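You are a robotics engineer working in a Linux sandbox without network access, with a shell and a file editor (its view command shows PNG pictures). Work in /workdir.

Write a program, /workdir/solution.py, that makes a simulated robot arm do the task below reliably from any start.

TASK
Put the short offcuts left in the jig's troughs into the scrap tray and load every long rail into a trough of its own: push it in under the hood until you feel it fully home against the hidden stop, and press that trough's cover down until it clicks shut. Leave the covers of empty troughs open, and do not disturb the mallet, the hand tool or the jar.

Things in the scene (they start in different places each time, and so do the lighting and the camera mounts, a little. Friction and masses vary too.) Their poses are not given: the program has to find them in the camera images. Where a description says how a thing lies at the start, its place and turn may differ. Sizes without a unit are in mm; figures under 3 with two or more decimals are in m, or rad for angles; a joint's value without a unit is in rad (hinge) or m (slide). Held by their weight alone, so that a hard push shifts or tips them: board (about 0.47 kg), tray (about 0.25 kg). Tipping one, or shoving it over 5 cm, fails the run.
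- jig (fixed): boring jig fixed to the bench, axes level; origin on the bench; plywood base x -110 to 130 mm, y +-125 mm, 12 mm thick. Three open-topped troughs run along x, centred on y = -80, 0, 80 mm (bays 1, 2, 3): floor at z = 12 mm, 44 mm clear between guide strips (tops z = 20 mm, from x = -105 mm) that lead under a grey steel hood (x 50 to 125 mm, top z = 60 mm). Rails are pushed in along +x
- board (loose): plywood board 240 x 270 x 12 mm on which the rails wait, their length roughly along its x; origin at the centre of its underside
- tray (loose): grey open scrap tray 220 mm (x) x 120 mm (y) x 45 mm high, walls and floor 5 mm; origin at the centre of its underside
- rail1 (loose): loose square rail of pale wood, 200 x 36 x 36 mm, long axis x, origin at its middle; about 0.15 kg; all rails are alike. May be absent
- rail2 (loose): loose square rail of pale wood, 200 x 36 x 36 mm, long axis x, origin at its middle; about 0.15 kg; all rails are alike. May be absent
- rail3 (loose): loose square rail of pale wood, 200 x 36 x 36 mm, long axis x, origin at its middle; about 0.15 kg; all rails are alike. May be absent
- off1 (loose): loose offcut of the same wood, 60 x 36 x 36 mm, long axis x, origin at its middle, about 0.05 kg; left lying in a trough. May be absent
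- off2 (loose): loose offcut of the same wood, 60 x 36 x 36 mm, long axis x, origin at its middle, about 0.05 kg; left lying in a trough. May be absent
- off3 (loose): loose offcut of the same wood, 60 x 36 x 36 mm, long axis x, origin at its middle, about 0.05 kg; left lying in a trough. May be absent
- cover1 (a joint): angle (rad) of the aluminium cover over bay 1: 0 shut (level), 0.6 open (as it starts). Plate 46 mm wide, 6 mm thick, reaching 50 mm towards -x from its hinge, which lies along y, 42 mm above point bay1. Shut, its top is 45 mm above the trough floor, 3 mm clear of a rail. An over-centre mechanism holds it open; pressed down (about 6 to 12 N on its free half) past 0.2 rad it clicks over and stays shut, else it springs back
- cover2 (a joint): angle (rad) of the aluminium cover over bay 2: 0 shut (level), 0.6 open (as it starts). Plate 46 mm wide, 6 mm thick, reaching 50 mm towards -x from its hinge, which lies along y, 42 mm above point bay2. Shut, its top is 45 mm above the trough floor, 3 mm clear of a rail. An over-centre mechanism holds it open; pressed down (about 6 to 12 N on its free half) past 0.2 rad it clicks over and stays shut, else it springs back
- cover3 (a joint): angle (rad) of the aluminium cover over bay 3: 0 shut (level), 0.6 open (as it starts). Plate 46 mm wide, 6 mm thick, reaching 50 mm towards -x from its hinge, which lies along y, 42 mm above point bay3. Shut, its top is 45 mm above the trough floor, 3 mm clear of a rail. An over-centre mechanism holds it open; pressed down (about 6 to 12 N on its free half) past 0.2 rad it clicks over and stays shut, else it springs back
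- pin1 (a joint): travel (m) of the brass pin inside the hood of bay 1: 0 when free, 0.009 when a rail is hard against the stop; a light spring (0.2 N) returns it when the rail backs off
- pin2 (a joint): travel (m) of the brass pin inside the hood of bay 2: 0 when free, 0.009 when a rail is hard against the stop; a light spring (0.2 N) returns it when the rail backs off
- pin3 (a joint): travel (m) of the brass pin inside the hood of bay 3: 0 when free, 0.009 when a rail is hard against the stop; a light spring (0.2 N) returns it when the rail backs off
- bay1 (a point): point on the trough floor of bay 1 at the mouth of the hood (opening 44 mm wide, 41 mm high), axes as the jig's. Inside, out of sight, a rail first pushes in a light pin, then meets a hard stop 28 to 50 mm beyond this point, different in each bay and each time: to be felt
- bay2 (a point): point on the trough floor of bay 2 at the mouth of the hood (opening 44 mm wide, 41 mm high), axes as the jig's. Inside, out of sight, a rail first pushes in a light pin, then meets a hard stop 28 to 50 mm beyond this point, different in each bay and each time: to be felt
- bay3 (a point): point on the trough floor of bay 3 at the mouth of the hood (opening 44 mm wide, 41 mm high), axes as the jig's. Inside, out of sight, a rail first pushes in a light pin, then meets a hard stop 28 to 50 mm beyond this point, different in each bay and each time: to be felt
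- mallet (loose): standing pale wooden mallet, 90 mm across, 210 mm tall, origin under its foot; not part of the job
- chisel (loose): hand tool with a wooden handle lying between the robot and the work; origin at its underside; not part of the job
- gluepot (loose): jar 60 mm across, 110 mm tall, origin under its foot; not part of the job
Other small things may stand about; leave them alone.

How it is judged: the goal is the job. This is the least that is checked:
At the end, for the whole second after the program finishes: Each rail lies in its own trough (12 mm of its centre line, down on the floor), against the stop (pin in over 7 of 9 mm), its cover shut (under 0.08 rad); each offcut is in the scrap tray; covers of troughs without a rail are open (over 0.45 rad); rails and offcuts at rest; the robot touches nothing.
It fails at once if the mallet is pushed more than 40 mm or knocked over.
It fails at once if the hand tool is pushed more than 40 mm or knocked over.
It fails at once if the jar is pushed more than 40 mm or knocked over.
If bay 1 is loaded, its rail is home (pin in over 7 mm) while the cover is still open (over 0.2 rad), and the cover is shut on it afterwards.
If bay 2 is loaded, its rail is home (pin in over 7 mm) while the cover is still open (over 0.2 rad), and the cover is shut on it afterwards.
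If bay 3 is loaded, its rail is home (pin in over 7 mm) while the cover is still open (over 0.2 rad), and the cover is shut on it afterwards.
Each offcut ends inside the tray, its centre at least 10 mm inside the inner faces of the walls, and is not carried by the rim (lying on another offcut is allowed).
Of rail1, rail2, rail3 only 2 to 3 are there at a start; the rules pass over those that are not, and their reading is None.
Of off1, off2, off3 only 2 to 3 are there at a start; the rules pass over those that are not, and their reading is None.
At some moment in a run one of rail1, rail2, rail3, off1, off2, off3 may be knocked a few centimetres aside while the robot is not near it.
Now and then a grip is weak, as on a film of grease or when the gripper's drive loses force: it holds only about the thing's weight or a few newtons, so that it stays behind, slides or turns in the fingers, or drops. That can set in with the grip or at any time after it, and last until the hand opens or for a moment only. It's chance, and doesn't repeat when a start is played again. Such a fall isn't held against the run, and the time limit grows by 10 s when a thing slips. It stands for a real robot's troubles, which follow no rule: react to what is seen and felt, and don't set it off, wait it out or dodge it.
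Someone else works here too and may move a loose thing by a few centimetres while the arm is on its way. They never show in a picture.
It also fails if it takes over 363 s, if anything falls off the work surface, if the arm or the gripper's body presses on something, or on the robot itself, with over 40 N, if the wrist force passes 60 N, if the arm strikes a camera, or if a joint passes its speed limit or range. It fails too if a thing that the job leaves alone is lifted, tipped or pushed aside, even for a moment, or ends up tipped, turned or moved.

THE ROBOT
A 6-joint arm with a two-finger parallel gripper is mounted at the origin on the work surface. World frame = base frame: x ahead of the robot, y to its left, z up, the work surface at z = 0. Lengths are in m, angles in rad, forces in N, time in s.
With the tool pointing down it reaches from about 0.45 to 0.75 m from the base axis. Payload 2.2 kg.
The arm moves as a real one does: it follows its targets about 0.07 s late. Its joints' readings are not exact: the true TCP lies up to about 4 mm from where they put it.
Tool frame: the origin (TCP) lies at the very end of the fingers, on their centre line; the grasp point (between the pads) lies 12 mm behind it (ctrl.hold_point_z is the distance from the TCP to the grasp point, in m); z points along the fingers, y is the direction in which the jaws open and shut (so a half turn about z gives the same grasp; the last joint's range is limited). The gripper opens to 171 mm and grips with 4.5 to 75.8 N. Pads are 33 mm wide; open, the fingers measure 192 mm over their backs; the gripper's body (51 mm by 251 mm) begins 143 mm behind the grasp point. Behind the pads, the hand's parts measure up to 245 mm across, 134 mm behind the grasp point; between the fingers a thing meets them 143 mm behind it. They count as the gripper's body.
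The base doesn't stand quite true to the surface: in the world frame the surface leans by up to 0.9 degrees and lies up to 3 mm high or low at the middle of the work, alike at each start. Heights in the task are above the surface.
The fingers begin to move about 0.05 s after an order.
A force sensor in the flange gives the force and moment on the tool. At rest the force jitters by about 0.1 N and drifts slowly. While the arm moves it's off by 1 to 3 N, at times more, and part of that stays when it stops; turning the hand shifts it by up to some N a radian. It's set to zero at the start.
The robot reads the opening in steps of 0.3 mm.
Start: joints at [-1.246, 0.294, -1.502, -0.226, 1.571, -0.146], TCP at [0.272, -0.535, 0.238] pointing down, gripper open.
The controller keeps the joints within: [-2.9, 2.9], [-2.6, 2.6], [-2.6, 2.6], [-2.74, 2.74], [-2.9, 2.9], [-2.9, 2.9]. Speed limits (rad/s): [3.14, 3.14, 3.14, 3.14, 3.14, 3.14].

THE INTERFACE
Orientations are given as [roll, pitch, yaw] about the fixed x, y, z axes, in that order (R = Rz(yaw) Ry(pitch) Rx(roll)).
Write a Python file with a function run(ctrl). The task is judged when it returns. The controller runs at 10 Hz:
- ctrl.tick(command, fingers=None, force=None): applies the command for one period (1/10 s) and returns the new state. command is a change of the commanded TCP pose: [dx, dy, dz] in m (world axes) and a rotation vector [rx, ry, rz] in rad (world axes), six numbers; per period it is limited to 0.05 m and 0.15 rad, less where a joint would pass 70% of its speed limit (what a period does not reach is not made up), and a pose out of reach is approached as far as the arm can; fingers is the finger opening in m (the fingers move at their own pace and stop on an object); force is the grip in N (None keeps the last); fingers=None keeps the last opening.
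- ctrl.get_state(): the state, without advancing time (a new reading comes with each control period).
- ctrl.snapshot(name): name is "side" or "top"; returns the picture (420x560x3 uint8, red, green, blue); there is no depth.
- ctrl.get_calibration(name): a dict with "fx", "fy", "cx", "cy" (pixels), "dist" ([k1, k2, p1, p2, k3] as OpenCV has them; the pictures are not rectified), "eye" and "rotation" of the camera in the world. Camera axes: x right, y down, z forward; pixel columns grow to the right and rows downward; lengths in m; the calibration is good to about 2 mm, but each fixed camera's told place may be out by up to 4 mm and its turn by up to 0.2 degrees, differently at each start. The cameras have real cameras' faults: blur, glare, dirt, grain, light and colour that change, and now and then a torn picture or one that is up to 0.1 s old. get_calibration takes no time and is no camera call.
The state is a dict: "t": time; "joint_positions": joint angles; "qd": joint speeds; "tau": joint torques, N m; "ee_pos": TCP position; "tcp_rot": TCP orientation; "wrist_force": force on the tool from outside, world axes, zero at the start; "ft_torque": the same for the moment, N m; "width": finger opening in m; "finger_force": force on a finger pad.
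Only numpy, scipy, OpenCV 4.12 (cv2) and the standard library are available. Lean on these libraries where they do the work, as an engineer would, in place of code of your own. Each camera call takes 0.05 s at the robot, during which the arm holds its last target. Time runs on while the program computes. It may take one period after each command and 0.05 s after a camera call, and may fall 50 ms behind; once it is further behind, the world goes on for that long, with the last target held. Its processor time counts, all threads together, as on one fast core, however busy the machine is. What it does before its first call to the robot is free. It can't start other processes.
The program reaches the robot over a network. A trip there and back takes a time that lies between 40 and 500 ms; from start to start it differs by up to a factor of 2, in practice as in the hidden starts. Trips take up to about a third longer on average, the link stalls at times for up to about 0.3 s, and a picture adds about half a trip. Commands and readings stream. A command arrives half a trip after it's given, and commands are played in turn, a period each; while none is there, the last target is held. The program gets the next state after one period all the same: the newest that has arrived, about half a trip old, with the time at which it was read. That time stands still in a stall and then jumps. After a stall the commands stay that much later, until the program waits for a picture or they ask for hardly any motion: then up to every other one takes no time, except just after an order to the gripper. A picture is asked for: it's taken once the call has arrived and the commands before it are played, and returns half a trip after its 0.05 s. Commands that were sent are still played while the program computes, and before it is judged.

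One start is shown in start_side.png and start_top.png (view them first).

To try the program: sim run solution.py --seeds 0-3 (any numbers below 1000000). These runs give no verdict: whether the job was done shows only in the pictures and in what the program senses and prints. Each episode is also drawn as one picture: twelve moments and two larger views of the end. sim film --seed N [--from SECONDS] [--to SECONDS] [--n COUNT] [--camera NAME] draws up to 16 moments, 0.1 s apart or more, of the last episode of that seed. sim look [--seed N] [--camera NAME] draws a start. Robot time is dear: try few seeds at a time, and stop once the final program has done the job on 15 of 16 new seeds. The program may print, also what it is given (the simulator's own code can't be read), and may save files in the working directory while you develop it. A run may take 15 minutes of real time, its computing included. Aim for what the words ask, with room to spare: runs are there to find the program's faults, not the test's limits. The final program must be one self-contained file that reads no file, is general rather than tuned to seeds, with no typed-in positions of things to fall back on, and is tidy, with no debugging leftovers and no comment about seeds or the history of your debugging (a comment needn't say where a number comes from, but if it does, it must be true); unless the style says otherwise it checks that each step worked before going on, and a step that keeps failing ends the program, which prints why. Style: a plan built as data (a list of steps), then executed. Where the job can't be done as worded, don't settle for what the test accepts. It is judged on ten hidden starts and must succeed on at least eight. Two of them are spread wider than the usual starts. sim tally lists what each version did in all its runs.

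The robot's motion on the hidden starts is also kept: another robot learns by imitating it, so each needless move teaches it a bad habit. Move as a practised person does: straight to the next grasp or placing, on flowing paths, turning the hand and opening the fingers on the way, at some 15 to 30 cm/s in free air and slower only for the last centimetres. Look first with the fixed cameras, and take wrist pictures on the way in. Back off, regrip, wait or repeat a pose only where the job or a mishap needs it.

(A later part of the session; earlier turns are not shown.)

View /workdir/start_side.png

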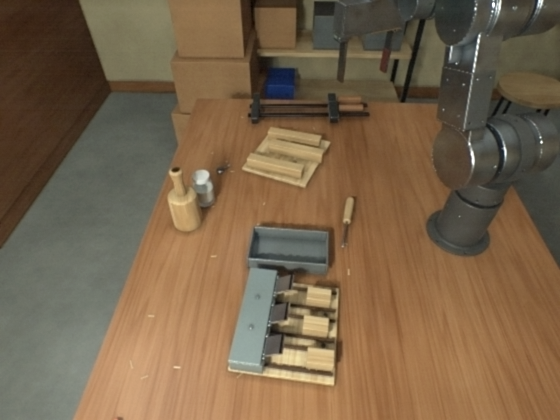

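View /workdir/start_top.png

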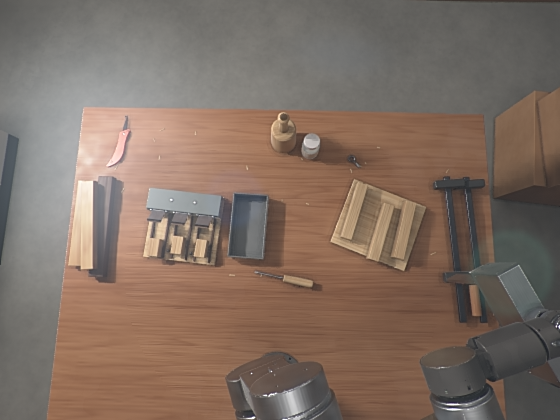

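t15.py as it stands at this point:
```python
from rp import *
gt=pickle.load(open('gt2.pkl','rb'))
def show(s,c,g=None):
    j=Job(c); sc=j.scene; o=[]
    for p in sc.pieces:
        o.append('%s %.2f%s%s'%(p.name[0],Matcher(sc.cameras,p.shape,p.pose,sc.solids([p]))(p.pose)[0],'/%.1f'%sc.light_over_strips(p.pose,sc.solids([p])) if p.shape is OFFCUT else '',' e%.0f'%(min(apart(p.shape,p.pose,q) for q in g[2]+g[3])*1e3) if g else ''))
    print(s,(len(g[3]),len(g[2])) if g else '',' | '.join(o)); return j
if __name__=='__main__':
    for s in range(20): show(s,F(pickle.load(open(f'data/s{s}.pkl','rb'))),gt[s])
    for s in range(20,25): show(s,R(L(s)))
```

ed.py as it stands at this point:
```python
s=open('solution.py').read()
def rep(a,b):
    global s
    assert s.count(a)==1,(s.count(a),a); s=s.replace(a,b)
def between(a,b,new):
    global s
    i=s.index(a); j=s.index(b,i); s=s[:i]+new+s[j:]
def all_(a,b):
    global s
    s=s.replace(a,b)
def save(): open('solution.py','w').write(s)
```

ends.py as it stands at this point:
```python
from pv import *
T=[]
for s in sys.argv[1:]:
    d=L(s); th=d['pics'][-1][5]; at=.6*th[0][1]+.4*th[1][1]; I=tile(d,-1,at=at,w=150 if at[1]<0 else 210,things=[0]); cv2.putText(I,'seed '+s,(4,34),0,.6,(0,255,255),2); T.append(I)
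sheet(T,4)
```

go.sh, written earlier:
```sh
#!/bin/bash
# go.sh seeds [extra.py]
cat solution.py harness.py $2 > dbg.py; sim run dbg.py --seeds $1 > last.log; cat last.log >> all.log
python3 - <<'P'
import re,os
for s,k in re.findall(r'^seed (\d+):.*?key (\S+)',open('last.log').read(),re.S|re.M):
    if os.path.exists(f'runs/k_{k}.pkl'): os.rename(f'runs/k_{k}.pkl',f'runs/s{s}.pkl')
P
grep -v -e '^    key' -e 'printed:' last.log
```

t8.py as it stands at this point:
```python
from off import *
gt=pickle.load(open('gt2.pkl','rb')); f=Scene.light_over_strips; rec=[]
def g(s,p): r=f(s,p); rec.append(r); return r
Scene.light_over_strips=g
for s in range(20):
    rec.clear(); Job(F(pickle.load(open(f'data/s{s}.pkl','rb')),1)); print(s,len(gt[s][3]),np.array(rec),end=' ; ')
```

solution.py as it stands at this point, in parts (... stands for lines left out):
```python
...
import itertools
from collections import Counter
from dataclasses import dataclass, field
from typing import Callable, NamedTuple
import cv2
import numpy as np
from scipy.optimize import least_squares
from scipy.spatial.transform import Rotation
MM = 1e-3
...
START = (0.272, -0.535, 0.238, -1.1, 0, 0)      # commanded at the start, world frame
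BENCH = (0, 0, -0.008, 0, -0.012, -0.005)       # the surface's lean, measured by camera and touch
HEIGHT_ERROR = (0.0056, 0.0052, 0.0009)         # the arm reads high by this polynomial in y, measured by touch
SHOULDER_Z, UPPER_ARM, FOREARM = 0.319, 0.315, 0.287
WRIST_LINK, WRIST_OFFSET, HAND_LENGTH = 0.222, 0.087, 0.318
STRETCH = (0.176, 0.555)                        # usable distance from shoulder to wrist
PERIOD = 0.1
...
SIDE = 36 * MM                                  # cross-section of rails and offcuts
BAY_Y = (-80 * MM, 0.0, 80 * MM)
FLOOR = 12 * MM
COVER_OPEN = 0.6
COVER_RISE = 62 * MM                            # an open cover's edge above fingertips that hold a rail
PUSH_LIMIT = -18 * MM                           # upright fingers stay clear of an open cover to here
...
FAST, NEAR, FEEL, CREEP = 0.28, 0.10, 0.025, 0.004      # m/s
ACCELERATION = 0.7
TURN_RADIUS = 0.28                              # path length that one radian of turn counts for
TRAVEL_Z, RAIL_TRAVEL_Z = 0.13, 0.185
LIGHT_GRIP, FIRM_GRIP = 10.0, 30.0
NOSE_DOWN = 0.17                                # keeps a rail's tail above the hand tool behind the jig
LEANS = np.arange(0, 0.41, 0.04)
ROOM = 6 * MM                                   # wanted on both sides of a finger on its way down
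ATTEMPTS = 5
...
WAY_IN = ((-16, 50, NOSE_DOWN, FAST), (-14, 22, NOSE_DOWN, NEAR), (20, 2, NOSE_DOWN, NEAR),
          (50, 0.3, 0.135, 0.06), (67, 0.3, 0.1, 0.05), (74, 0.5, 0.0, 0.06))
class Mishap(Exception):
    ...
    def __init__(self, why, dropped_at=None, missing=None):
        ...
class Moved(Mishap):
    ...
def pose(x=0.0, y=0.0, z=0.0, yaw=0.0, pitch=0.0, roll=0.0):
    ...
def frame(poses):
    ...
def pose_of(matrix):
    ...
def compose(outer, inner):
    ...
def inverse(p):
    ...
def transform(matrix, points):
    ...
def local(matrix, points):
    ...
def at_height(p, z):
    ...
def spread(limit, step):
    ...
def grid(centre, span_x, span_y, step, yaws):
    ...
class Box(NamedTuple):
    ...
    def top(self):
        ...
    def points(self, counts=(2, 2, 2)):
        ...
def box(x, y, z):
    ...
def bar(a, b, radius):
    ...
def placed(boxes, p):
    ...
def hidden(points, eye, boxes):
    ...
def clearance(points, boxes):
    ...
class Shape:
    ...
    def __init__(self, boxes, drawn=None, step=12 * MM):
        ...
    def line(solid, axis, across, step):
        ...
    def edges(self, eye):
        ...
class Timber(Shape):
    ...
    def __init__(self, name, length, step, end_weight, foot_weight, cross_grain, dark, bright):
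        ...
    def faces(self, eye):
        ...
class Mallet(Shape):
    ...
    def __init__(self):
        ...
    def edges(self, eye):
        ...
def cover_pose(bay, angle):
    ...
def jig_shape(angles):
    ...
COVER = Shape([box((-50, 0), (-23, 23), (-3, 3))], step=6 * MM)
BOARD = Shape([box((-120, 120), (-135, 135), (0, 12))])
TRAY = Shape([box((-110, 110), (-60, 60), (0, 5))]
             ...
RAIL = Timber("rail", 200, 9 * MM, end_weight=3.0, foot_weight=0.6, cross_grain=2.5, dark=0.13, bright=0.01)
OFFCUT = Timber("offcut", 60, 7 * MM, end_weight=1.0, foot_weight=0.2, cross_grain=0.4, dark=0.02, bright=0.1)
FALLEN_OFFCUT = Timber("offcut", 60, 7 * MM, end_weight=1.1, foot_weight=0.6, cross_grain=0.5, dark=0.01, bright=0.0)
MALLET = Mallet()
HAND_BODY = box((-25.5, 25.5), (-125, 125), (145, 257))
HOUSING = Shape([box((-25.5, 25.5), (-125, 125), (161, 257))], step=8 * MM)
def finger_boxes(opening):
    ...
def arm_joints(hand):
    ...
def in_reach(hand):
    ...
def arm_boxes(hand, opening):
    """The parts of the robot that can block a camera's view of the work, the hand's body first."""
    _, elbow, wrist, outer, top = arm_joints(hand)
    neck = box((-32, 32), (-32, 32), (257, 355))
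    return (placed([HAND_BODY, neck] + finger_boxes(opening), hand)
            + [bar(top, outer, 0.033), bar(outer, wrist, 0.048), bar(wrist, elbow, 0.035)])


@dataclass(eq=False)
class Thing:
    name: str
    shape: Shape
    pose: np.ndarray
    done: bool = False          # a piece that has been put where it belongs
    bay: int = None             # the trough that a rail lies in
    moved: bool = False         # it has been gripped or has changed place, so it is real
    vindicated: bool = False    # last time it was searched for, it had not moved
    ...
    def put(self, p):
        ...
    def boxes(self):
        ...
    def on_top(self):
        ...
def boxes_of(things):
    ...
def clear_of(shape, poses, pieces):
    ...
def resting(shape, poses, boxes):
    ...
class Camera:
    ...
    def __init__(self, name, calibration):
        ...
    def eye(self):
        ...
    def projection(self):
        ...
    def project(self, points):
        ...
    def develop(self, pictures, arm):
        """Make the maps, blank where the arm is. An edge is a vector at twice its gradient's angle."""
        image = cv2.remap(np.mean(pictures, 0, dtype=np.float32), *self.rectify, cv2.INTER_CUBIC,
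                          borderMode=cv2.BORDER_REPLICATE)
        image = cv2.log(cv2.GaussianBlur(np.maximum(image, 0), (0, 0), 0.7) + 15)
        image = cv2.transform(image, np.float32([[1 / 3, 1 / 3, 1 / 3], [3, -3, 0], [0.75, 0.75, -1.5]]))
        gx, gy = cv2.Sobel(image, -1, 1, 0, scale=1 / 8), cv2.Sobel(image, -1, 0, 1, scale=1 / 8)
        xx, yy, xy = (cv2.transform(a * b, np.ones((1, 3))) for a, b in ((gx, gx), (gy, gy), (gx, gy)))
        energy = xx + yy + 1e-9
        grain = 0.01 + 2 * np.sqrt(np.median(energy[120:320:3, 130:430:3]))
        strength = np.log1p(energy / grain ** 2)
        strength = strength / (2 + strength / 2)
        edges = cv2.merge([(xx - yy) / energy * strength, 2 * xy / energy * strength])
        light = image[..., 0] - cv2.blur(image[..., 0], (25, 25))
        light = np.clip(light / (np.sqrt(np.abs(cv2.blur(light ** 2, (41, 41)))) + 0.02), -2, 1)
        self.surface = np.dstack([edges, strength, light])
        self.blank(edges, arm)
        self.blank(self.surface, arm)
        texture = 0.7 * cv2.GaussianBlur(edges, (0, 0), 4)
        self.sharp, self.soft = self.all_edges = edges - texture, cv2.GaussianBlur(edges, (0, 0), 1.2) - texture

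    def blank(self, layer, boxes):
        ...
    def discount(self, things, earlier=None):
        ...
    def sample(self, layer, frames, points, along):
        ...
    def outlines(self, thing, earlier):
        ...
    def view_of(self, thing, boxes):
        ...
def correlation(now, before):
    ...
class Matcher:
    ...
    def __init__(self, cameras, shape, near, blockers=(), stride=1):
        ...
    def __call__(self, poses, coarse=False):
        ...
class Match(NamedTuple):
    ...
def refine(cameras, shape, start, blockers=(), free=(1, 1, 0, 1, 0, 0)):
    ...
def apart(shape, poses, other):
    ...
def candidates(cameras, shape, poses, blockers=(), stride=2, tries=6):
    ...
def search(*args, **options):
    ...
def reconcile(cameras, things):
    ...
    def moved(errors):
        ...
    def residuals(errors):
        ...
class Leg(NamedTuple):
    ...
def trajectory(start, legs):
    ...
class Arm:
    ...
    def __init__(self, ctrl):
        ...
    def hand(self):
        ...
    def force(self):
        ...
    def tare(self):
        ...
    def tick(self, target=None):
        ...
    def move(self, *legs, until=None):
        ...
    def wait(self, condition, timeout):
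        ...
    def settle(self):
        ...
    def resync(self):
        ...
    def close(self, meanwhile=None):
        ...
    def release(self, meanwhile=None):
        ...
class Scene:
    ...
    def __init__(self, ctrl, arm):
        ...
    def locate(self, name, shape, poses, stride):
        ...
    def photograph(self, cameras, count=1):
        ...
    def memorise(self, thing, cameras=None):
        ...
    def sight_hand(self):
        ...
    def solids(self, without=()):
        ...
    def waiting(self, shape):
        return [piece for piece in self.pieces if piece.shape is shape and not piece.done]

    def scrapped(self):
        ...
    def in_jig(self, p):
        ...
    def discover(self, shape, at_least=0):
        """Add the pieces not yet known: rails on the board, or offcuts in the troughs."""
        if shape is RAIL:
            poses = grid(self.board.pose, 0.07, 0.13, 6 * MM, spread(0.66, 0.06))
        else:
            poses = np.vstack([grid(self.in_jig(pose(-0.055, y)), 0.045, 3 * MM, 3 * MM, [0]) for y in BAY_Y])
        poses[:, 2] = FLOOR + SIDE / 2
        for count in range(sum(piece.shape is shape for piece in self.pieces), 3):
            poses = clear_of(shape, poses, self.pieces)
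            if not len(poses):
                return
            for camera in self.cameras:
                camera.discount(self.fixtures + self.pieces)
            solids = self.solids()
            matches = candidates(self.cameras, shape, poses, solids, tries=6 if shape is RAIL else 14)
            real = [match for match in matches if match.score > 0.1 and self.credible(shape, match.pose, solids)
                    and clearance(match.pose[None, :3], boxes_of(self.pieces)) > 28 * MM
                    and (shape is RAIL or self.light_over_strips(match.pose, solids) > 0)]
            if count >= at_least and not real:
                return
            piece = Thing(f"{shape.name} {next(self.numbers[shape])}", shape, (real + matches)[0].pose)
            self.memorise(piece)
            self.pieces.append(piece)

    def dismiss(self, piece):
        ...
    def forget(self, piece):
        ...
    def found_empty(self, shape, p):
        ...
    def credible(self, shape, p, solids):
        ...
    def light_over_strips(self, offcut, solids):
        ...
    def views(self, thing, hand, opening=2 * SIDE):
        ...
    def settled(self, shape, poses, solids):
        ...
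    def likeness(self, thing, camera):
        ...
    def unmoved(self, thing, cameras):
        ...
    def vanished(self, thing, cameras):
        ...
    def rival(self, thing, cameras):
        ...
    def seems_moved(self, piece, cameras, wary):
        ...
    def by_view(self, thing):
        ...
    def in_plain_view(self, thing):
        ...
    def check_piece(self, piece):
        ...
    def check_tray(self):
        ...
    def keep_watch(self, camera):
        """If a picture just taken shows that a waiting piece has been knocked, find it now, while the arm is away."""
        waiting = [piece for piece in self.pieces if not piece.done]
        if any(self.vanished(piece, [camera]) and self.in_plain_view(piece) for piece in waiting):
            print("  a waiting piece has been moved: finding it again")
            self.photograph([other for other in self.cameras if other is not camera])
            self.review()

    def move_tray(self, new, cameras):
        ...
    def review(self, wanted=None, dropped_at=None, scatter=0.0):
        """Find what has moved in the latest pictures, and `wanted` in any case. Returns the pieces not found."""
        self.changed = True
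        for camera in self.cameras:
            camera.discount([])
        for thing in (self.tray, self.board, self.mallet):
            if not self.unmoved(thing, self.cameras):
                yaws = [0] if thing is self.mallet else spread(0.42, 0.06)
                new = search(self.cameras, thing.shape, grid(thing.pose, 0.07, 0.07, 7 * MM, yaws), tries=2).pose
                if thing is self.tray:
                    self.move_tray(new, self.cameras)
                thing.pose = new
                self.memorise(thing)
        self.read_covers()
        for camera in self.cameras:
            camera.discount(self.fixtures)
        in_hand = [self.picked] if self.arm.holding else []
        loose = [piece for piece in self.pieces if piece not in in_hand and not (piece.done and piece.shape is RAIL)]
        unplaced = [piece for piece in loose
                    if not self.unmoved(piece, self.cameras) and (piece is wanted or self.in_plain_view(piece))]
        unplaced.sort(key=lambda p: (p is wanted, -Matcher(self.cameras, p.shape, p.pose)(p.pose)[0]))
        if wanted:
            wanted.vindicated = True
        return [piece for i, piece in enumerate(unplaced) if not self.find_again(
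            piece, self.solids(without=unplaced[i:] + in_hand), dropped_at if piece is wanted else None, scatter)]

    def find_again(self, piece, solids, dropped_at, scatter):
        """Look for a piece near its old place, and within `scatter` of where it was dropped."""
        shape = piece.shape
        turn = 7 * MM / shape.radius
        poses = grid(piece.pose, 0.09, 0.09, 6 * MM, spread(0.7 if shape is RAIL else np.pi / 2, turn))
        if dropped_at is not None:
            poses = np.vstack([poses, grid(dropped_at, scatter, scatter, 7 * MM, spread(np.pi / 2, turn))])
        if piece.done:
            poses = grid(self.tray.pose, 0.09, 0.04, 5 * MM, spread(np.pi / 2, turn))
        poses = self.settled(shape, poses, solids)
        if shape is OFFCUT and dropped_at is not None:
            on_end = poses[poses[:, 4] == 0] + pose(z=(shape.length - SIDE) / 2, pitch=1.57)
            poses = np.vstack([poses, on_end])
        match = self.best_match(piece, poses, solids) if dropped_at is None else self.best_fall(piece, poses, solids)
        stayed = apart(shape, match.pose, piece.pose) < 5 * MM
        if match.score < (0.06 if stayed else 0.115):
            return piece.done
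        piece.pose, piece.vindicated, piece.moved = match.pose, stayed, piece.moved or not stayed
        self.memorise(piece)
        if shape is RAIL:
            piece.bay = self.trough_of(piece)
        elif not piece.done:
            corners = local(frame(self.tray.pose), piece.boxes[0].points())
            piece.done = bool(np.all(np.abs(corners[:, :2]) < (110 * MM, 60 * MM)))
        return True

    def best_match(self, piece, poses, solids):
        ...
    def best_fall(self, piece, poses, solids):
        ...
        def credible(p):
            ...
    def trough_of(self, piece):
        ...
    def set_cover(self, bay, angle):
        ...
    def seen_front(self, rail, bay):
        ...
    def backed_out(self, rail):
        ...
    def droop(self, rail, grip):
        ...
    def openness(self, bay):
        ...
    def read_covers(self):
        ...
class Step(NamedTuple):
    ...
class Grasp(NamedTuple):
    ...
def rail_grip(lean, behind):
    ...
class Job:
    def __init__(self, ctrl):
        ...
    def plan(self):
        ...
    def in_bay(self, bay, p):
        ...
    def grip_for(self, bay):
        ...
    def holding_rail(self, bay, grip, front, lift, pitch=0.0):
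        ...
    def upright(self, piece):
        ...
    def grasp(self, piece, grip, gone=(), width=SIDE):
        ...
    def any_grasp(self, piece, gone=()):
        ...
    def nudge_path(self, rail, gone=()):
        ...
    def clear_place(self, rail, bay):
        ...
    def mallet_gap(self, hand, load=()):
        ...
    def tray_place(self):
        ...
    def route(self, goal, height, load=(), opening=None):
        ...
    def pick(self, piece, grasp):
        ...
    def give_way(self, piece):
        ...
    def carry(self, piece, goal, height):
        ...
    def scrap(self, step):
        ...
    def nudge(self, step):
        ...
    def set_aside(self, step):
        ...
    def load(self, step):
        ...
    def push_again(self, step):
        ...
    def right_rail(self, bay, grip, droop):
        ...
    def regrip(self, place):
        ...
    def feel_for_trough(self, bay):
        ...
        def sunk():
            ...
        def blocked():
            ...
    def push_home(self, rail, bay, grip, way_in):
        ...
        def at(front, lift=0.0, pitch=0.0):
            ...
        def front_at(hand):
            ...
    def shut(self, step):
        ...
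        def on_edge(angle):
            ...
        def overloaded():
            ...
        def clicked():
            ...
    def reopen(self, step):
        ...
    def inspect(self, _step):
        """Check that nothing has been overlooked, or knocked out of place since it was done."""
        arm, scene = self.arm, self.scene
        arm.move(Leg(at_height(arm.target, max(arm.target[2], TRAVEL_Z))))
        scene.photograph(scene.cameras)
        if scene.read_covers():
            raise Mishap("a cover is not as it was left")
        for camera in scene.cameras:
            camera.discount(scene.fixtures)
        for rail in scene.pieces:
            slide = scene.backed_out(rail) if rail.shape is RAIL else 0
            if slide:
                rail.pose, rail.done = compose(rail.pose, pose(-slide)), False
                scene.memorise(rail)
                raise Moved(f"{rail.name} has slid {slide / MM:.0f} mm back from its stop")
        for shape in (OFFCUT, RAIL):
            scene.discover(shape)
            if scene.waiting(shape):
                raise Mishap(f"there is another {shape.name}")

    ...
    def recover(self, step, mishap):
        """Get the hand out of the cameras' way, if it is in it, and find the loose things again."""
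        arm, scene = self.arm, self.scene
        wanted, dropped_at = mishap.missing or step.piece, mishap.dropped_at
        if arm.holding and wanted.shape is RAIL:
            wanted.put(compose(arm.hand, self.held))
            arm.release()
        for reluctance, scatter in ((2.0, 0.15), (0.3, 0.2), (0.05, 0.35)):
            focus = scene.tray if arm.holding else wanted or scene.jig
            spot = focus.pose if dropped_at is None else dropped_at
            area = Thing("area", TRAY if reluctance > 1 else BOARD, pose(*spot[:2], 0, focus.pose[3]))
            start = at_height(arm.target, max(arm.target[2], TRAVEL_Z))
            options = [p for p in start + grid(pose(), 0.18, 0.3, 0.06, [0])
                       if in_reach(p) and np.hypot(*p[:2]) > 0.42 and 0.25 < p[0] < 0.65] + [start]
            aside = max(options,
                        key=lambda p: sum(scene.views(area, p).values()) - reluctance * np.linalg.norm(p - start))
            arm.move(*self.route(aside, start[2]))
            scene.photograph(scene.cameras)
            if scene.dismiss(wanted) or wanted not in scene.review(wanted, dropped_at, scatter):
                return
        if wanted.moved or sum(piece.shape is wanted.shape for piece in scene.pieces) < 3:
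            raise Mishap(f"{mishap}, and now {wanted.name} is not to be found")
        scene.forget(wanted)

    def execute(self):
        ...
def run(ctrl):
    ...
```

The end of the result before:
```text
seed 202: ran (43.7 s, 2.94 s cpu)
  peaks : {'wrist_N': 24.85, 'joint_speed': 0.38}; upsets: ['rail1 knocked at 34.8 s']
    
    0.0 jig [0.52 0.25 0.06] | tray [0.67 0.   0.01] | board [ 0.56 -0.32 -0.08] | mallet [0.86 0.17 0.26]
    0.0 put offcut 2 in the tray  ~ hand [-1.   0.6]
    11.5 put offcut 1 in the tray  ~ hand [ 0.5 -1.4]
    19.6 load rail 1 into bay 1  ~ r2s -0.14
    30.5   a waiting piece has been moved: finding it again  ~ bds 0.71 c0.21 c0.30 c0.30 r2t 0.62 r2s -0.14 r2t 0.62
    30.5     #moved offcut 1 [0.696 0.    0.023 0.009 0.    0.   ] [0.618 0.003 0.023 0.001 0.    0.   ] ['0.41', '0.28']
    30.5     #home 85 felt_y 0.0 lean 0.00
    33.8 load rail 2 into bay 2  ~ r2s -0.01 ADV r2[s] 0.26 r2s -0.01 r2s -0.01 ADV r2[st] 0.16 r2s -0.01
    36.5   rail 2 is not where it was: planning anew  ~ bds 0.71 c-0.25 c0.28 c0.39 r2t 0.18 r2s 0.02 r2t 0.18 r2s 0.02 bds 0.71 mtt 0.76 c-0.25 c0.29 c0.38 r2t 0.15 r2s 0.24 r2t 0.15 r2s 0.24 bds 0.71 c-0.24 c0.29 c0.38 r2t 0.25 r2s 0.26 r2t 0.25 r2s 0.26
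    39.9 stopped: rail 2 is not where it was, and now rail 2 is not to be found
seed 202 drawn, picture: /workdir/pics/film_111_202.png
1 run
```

```bash
cd /workdir && cp runs/s202.pkl ghosts/ && cat > t21.py <<'P'
from t15 import *
d=pickle.load(open('ghosts/s202.pkl','rb')); c=R(d); j=show(202,c); sc=j.scene; T=[]
r=sc.pieces[-1]; print(r.pose); T+=[tile(d,k,at=r.pose,w=110,things=[0]*4+[(p.name,p.pose,0) for p in sc.pieces]) for k in (0,1)]
sc.pieces=[r]
for t in (30.5,39.9):
    K=[k for k,p in enumerate(d['pics']) if abs(p[0]-t)<.06][:2]; K.sort(key=lambda k:d['pics'][k][1]!='top'); P=[d['pics'][k] for k in K]; c.q=[p[2] for p in P]; j.arm.target=P[0][3]; c.w=P[0][4]
    sc.photograph(sc.cameras)
    for cam in sc.cameras: cam.discount(sc.fixtures)
    so=sc.solids([r]); poses=sc.settled(RAIL,grid(r.pose,.09,.09,.006,spread(.7,.07)),so)
    ms=candidates(sc.cameras,RAIL,poses,so,tries=20)
    for m in ms[:5]: print(t,'%.3f'%m.score,m.pose.round(3).tolist(),[Matcher([cam],RAIL,m.pose,so)(m.pose) for cam in sc.cameras],sc.credible(RAIL,m.pose,so))
    T+=[tile(d,k,at=r.pose,w=110,things=[0]*4+[('r',ms[0].pose,0)]) for k in K]
    if t>39: T+=[tile(d,k,at=r.pose,w=110,things=[0]) for k in K]
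sheet(T,4)
P
python3 t21.py
```

View /workdir/z.png

```text
202  o 0.12/0.8 | o 0.15/1.0 | r 0.02 | r -0.03
[ 0.55 -0.39  0.03 -0.13  0.    0.  ]
30.5 0.002 [0.54, -0.379, 0.03, -0.11, 0.0, 0.0] [array([0.], dtype=float32), array([0.], dtype=float32)] True
30.5 0.002 [0.54, -0.379, 0.03, -0.112, 0.0, 0.0] [array([0.], dtype=float32), array([-0.], dtype=float32)] True
30.5 -0.018 [0.543, -0.322, 0.03, 0.005, 0.0, 0.0] [array([-0.], dtype=float32), array([-0.03], dtype=float32)] True
30.5 -0.018 [0.544, -0.324, 0.03, -0.117, 0.0, 0.0] [array([-0.02], dtype=float32), array([-0.02], dtype=float32)] True
30.5 -0.021 [0.531, -0.295, 0.03, 0.54, 0.0, 0.0] [array([-0.05], dtype=float32), array([0.01], dtype=float32)] True
39.9 0.090 [0.546, -0.331, 0.03, -0.175, 0.0, 0.0] [array([0.03], dtype=float32), array([0.15], dtype=float32)] True
39.9 0.090 [0.546, -0.331, 0.03, -0.175, 0.0, 0.0] [array([0.03], dtype=float32), array([0.15], dtype=float32)] True
39.9 0.090 [0.546, -0.331, 0.03, -0.172, 0.0, 0.0] [array([0.03], dtype=float32), array([0.15], dtype=float32)] True
39.9 0.090 [0.546, -0.331, 0.03, -0.172, 0.0, 0.0] [array([0.03], dtype=float32), array([0.15], dtype=float32)] True
39.9 0.090 [0.546, -0.331, 0.03, -0.175, 0.0, 0.0] [array([0.03], dtype=float32), array([0.15], dtype=float32)] True
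```

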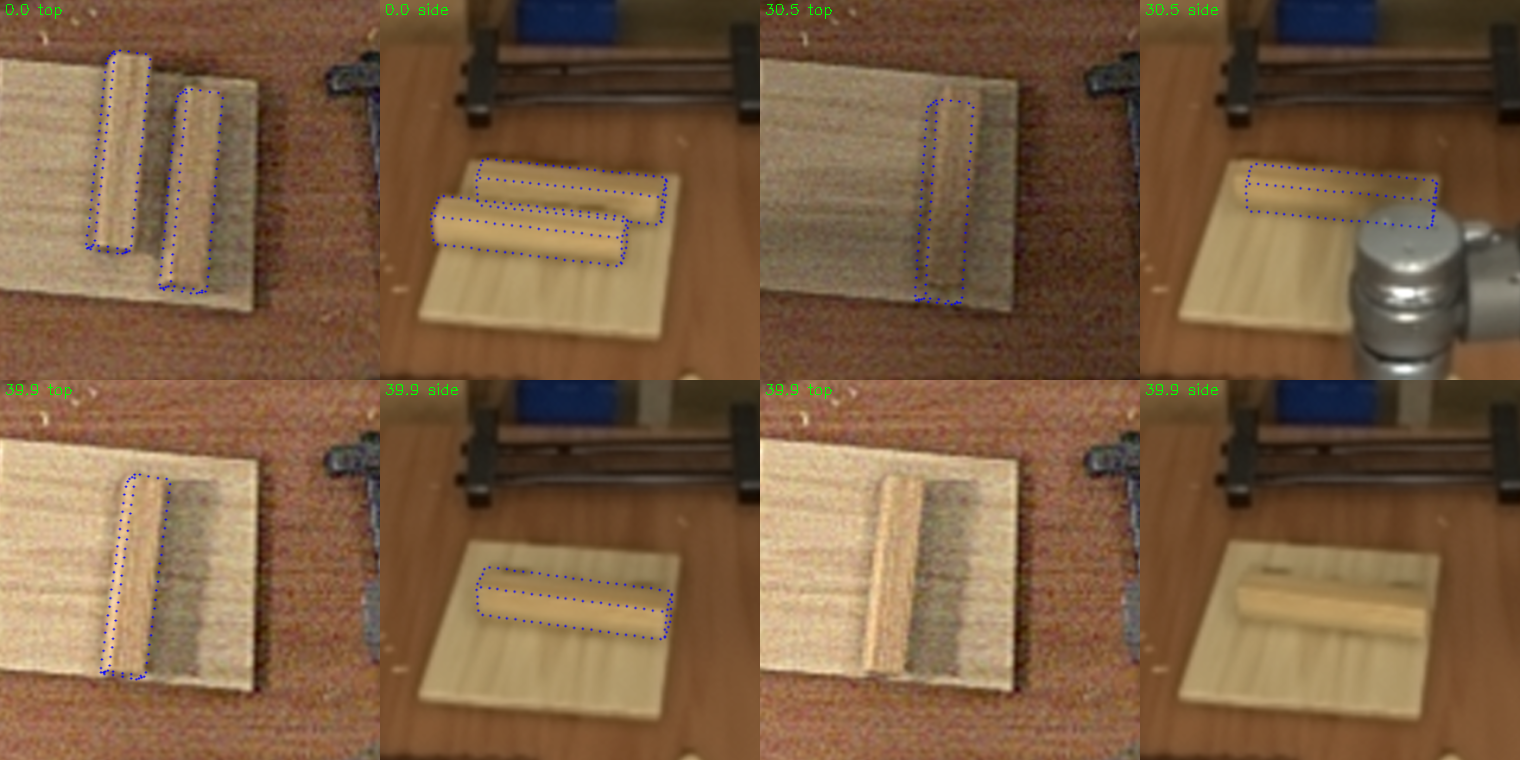

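```bash
cd /workdir && cat > t22.py <<'P'
import sys; mode=sys.argv[1]
src=open('solution.py').read()
a="        gx, gy = cv2.Sobel(image, -1, 1, 0"
V={'0':'',
'1':"        image[..., 1:] = cv2.GaussianBlur(image[..., 1:], (0, 0), 0.8)\n",
'2':"        nz=np.median(np.abs(np.diff(image[120:320:3,130:430,1],axis=1))); self.nz=nz\n        image[..., 1:] = cv2.GaussianBlur(image[..., 1:], (0, 0), float(np.clip(nz*40,.1,1.5)))\n",
'3':"        nz=np.median(np.abs(np.diff(image[120:320:3,130:430,1],axis=1))); self.nz=nz\n        image = cv2.GaussianBlur(image, (0, 0), float(np.clip(nz*25,.1,1.2)))\n"}
from t15 import *
exec(src.replace(a,V[mode]+a),solution.__dict__); from solution import *
def lead(ms):
    o=[m.score for m in ms if apart(RAIL,m.pose,ms[0].pose)>.025]; return ms[0].score-o[0] if o else np.nan
real=[];ph=[];nz=[]
for s in list(range(25))+list(range(100,130))+[202]:
    c=F(pickle.load(open(f'data/s{s}.pkl','rb')),0) if s<20 or 100<=s<130 else R(L(s)); sc=Job(c).scene
    rails=sc.waiting(RAIL); nz.append(max(getattr(c,'nz',0) for c in sc.cameras))
    for known,store in ((rails[:-1],real),(rails,ph)):
        sc.pieces=list(known)
        for cam in sc.cameras: cam.discount(sc.fixtures+known)
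        poses=grid(sc.board.pose,.07,.13,.006,spread(.66,.06)); poses[:,2]=.03; poses=clear_of(RAIL,poses,known)
        if len(known)==3 or not len(poses): continue
        ms=[m for m in candidates(sc.cameras,RAIL,poses,sc.solids(),tries=16) if clearance(m.pose[None,:3],boxes_of(known))>.028]
        if ms: store.append((round(float(ms[0].score),2),round(float(lead(ms)),2),s,len(rails)))
print(mode,'real',sorted(real)[:9],'\n  202',real[-1],'mean',np.mean(real,0)[0].round(3),'\n  ph',sorted(ph)[::-1][:6],'nz',np.percentile(nz,[10,50,90,100])*100,nz[-1])
P
for m in 0 1 2 3; do python3 t22.py $m & done; wait
```

```text
3 real [(0.07, 0.02, 202, 2), (0.09, 0.06, 117, 2), (0.14, 0.13, 115, 3), (0.15, 0.14, 10, 3), (0.15, 0.14, 21, 3), (0.15, 0.16, 108, 3), (0.16, 0.08, 109, 3), (0.16, 0.19, 105, 2), (0.17, nan, 100, 3)] 
  202 (0.07, 0.02, 202, 2) mean 0.218 
  ph [(0.08, 0.07, 119, 2), (0.07, 0.03, 126, 2), (0.06, 0.05, 5, 2), (0.05, 0.08, 2, 2), (0.05, 0.07, 202, 2), (0.05, 0.01, 129, 2)] nz [0.69 0.85 1.54 2.25] 0.022526741
1 real [(0.07, 0.03, 202, 2), (0.1, 0.05, 117, 2), (0.14, 0.15, 105, 2), (0.15, 0.1, 102, 2), (0.15, 0.13, 10, 3), (0.15, 0.15, 115, 3), (0.16, 0.09, 109, 3), (0.16, 0.14, 108, 3), (0.16, 0.15, 21, 3)] 
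  202 (0.07, 0.03, 202, 2) mean 0.212 
  ph [(0.08, 0.11, 119, 2), (0.08, 0.05, 126, 2), (0.07, 0.05, 5, 2), (0.05, 0.08, 2, 2), (0.05, 0.07, 202, 2), (0.05, 0.0, 129, 2)] nz [0. 0. 0. 0.] 0
0 real [(0.07, 0.03, 202, 2), (0.09, 0.06, 117, 2), (0.14, 0.13, 115, 3), (0.15, 0.14, 10, 3), (0.15, 0.14, 21, 3), (0.15, 0.16, 108, 3), (0.16, 0.08, 109, 3), (0.16, 0.19, 105, 2), (0.17, nan, 100, 3)] 
  202 (0.07, 0.03, 202, 2) mean 0.218 
  ph [(0.08, 0.07, 119, 2), (0.07, 0.03, 126, 2), (0.06, 0.05, 5, 2), (0.05, 0.08, 2, 2), (0.05, 0.06, 202, 2), (0.05, 0.01, 129, 2)] nz [0. 0. 0. 0.] 0
2 real [(0.09, 0.03, 202, 2), (0.09, 0.06, 117, 2), (0.15, 0.14, 10, 3), (0.15, 0.14, 21, 3), (0.15, 0.14, 115, 3), (0.15, 0.16, 108, 3), (0.16, 0.08, 109, 3), (0.16, 0.19, 105, 2), (0.17, 0.19, 17, 3)] 
  202 (0.09, 0.03, 202, 2) mean 0.218 
  ph [(0.08, 0.06, 119, 2), (0.07, 0.03, 126, 2), (0.06, 0.05, 5, 2), (0.05, 0.08, 2, 2), (0.05, 0.07, 202, 2), (0.05, 0.01, 129, 2)] nz [0.69 0.85 1.54 2.25] 0.022526741
```

```bash
cd /workdir && python3 - <<'P'
from ed import *
rep("    vindicated: bool","    least_score: float = 0.115  # how good a match must be to be taken for it\n    vindicated: bool")
rep('''            piece = Thing(f"{shape.name} {next(self.numbers[shape])}", shape, (real + matches)[0].pose)
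''','''            best = (real + matches)[0]
            piece = Thing(f"{shape.name} {next(self.numbers[shape])}", shape, best.pose)
            piece.least_score = np.clip(0.6 * best.score, 0.04, piece.least_score)
''')
rep('''            real = [match for match in matches if match.score > 0.1 and self.credible(shape, match.pose, solids)
''','''            real = [match for match in matches if match.score > least and self.credible(shape, match.pose, solids)
''')
rep('''        for count in range(sum(piece.shape is shape for piece in self.pieces), 3):
''','''        known = [piece for piece in self.pieces if piece.shape is shape]
        least = min([0.1] + [piece.least_score for piece in known if piece.done])
        for count in range(len(known), 3):
''')
rep('''        if match.score < (0.06 if stayed else 0.115):
            return piece.done
''','''        if match.score < piece.least_score - 0.055 * stayed:
            return False
''')
rep('''        if piece.done:
            poses = grid(self.tray.pose, 0.09, 0.04, 5 * MM, spread(np.pi / 2, turn))
''','')
rep("        elif not piece.done:\n","        else:\n")
rep("not (piece.done and piece.shape is RAIL)]","not piece.done]")
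between("        waiting = [piece for piece in self.pieces if not piece.done]","            self.photograph([other",'''        gone = [piece for piece in self.pieces
                if not piece.done and self.vanished(piece, [camera]) and self.in_plain_view(piece)]
        if gone:
            camera.discount(self.fixtures)
        if any(self.rival(piece, [camera])[1] > 0.08 for piece in gone):
            print("  a waiting piece seems to have been moved: finding it again")
''')
rep("for reluctance, scatter in ((2.0, 0.15), (0.3, 0.2), (0.05, 0.35)):","for pictures, reluctance, scatter in ((1, 2.0, 0.15), (2, 0.3, 0.2), (3, 0.05, 0.35)):")
rep('''            scene.photograph(scene.cameras)
            if scene.dismiss(wanted) or wanted not in scene.review(wanted, dropped_at, scatter):
                return
''','''            scene.photograph(scene.cameras, pictures)
            if scene.dismiss(wanted) or wanted not in scene.review(wanted, dropped_at, scatter):
                return
            wanted.least_score *= 0.75
''')
save()
P
./go.sh 201,202; python3 ends.py 201 202
```

View /workdir/z.png

```text
seed 201: ran (70.34 s, 2.48 s cpu)
  peaks : {'wrist_N': 24.87, 'joint_speed': 0.44}; upsets: ['rail3 knocked at 11.1 s']
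    
    0.0 jig [0.5  0.3  0.03] | tray [ 0.48  0.07 -0.07] | board [ 0.45 -0.26  0.11] | mallet [ 0.8   0.08 -0.22]
    0.0 put offcut 2 in the tray  ~ hand [-1.3 -2.5] r2s 0.64 r3s 0.44
    10.8 put offcut 1 in the tray  ~ hand [-0.2 -0.5] r3s 0.63
    18.0 load rail 2 into bay 1  ~ r2s 0.36 r3s 0.18 ADV r2[s] 0.24 r2s 0.36 ADV r3[s] 0.32 r2s 0.36 r2t -0.01 r3s 0.18 ADV r2[st] 0.24 r2s 0.36 r2t -0.01 ADV r3[st] 0.16
    19.7   rail 2 is not where it was: planning anew  ~ bds 0.76 c0.38 c0.38 c0.41 r2t 0.16 r2s 0.36 r3t 0.30 r3s 0.11 r3t 0.30 r3s 0.11 r2t 0.16 r2s 0.36
    21.3     #moved rail 2 [ 0.451 -0.173  0.03   0.084  0.     0.   ] [ 0.453 -0.272  0.03   0.109  0.     0.   ] ['0.15', '0.05']
    21.3     #moved rail 3 [ 0.458 -0.271  0.03   0.124  0.     0.   ] [ 0.471 -0.215  0.03   0.054  0.     0.   ] ['0.18', '0.25']
    21.3 load rail 1 into bay 1  ~ r2s 0.66 r3s 0.70
    32.0     #home 81 felt_y 0.0 lean 0.00
    34.3 lay rail 2 in the clear
    40.1 load rail 2 into bay 2  ~ ADV r2[s] 0.05 r3s 0.59
    50.5     #home 95 felt_y 0.0 lean 0.00
    52.9 load rail 3 into bay 3  ~ r3s 0.73 ADV r3[s] 0.02 r3s 0.73 r3s 0.73 r3s 0.73
    65.0     #home 94 felt_y 0.0 lean 0.00
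    67.2 look the work over  ~ c-0.20 c-0.16 c-0.09 back 0 back 0 back 0
    67.9 done
seed 202: ran (54.97 s, 2.21 s cpu)
  peaks : {'wrist_N': 24.91, 'joint_speed': 0.38}; upsets: ['rail1 knocked at 34.8 s']
    
    0.0 jig [0.52 0.25 0.06] | tray [0.67 0.   0.01] | board [ 0.56 -0.32 -0.08] | mallet [0.86 0.17 0.26]
    0.0 put offcut 2 in the tray  ~ hand [-1.  1.]
    11.5 put offcut 1 in the tray  ~ hand [ 0.7 -1.5]
    19.6 load rail 1 into bay 1  ~ r2s -0.15 ADV r2[s] 0.06
    30.5     #home 85 felt_y 0.0 lean 0.00
    33.0 load rail 2 into bay 2  ~ r2s -0.01 ADV r2[s] 0.26 r2s -0.01 r2s -0.01 ADV r2[st] 0.17 r2s -0.01
    35.7   rail 2 is not where it was: planning anew  ~ bds 0.71 c-0.25 c0.29 c0.40 r2t 0.20 r2s 0.04 r2t 0.20 r2s 0.04
    37.4     #moved rail 2 [ 0.551 -0.388  0.03  -0.135  0.     0.   ] [ 0.546 -0.331  0.03  -0.172  0.     0.   ] ['0.07', '0.15']
    37.4 load rail 2 into bay 2
    48.8     #home 90 felt_y 0.0 lean 0.00
    51.2 look the work over  ~ c-0.14 c-0.27 c0.34 back 0 back 0
    51.9 done
seed 201 drawn, picture: /workdir/pics/film_113_201.png
seed 202 drawn, picture: /workdir/pics/film_113_202.png
2 run
```

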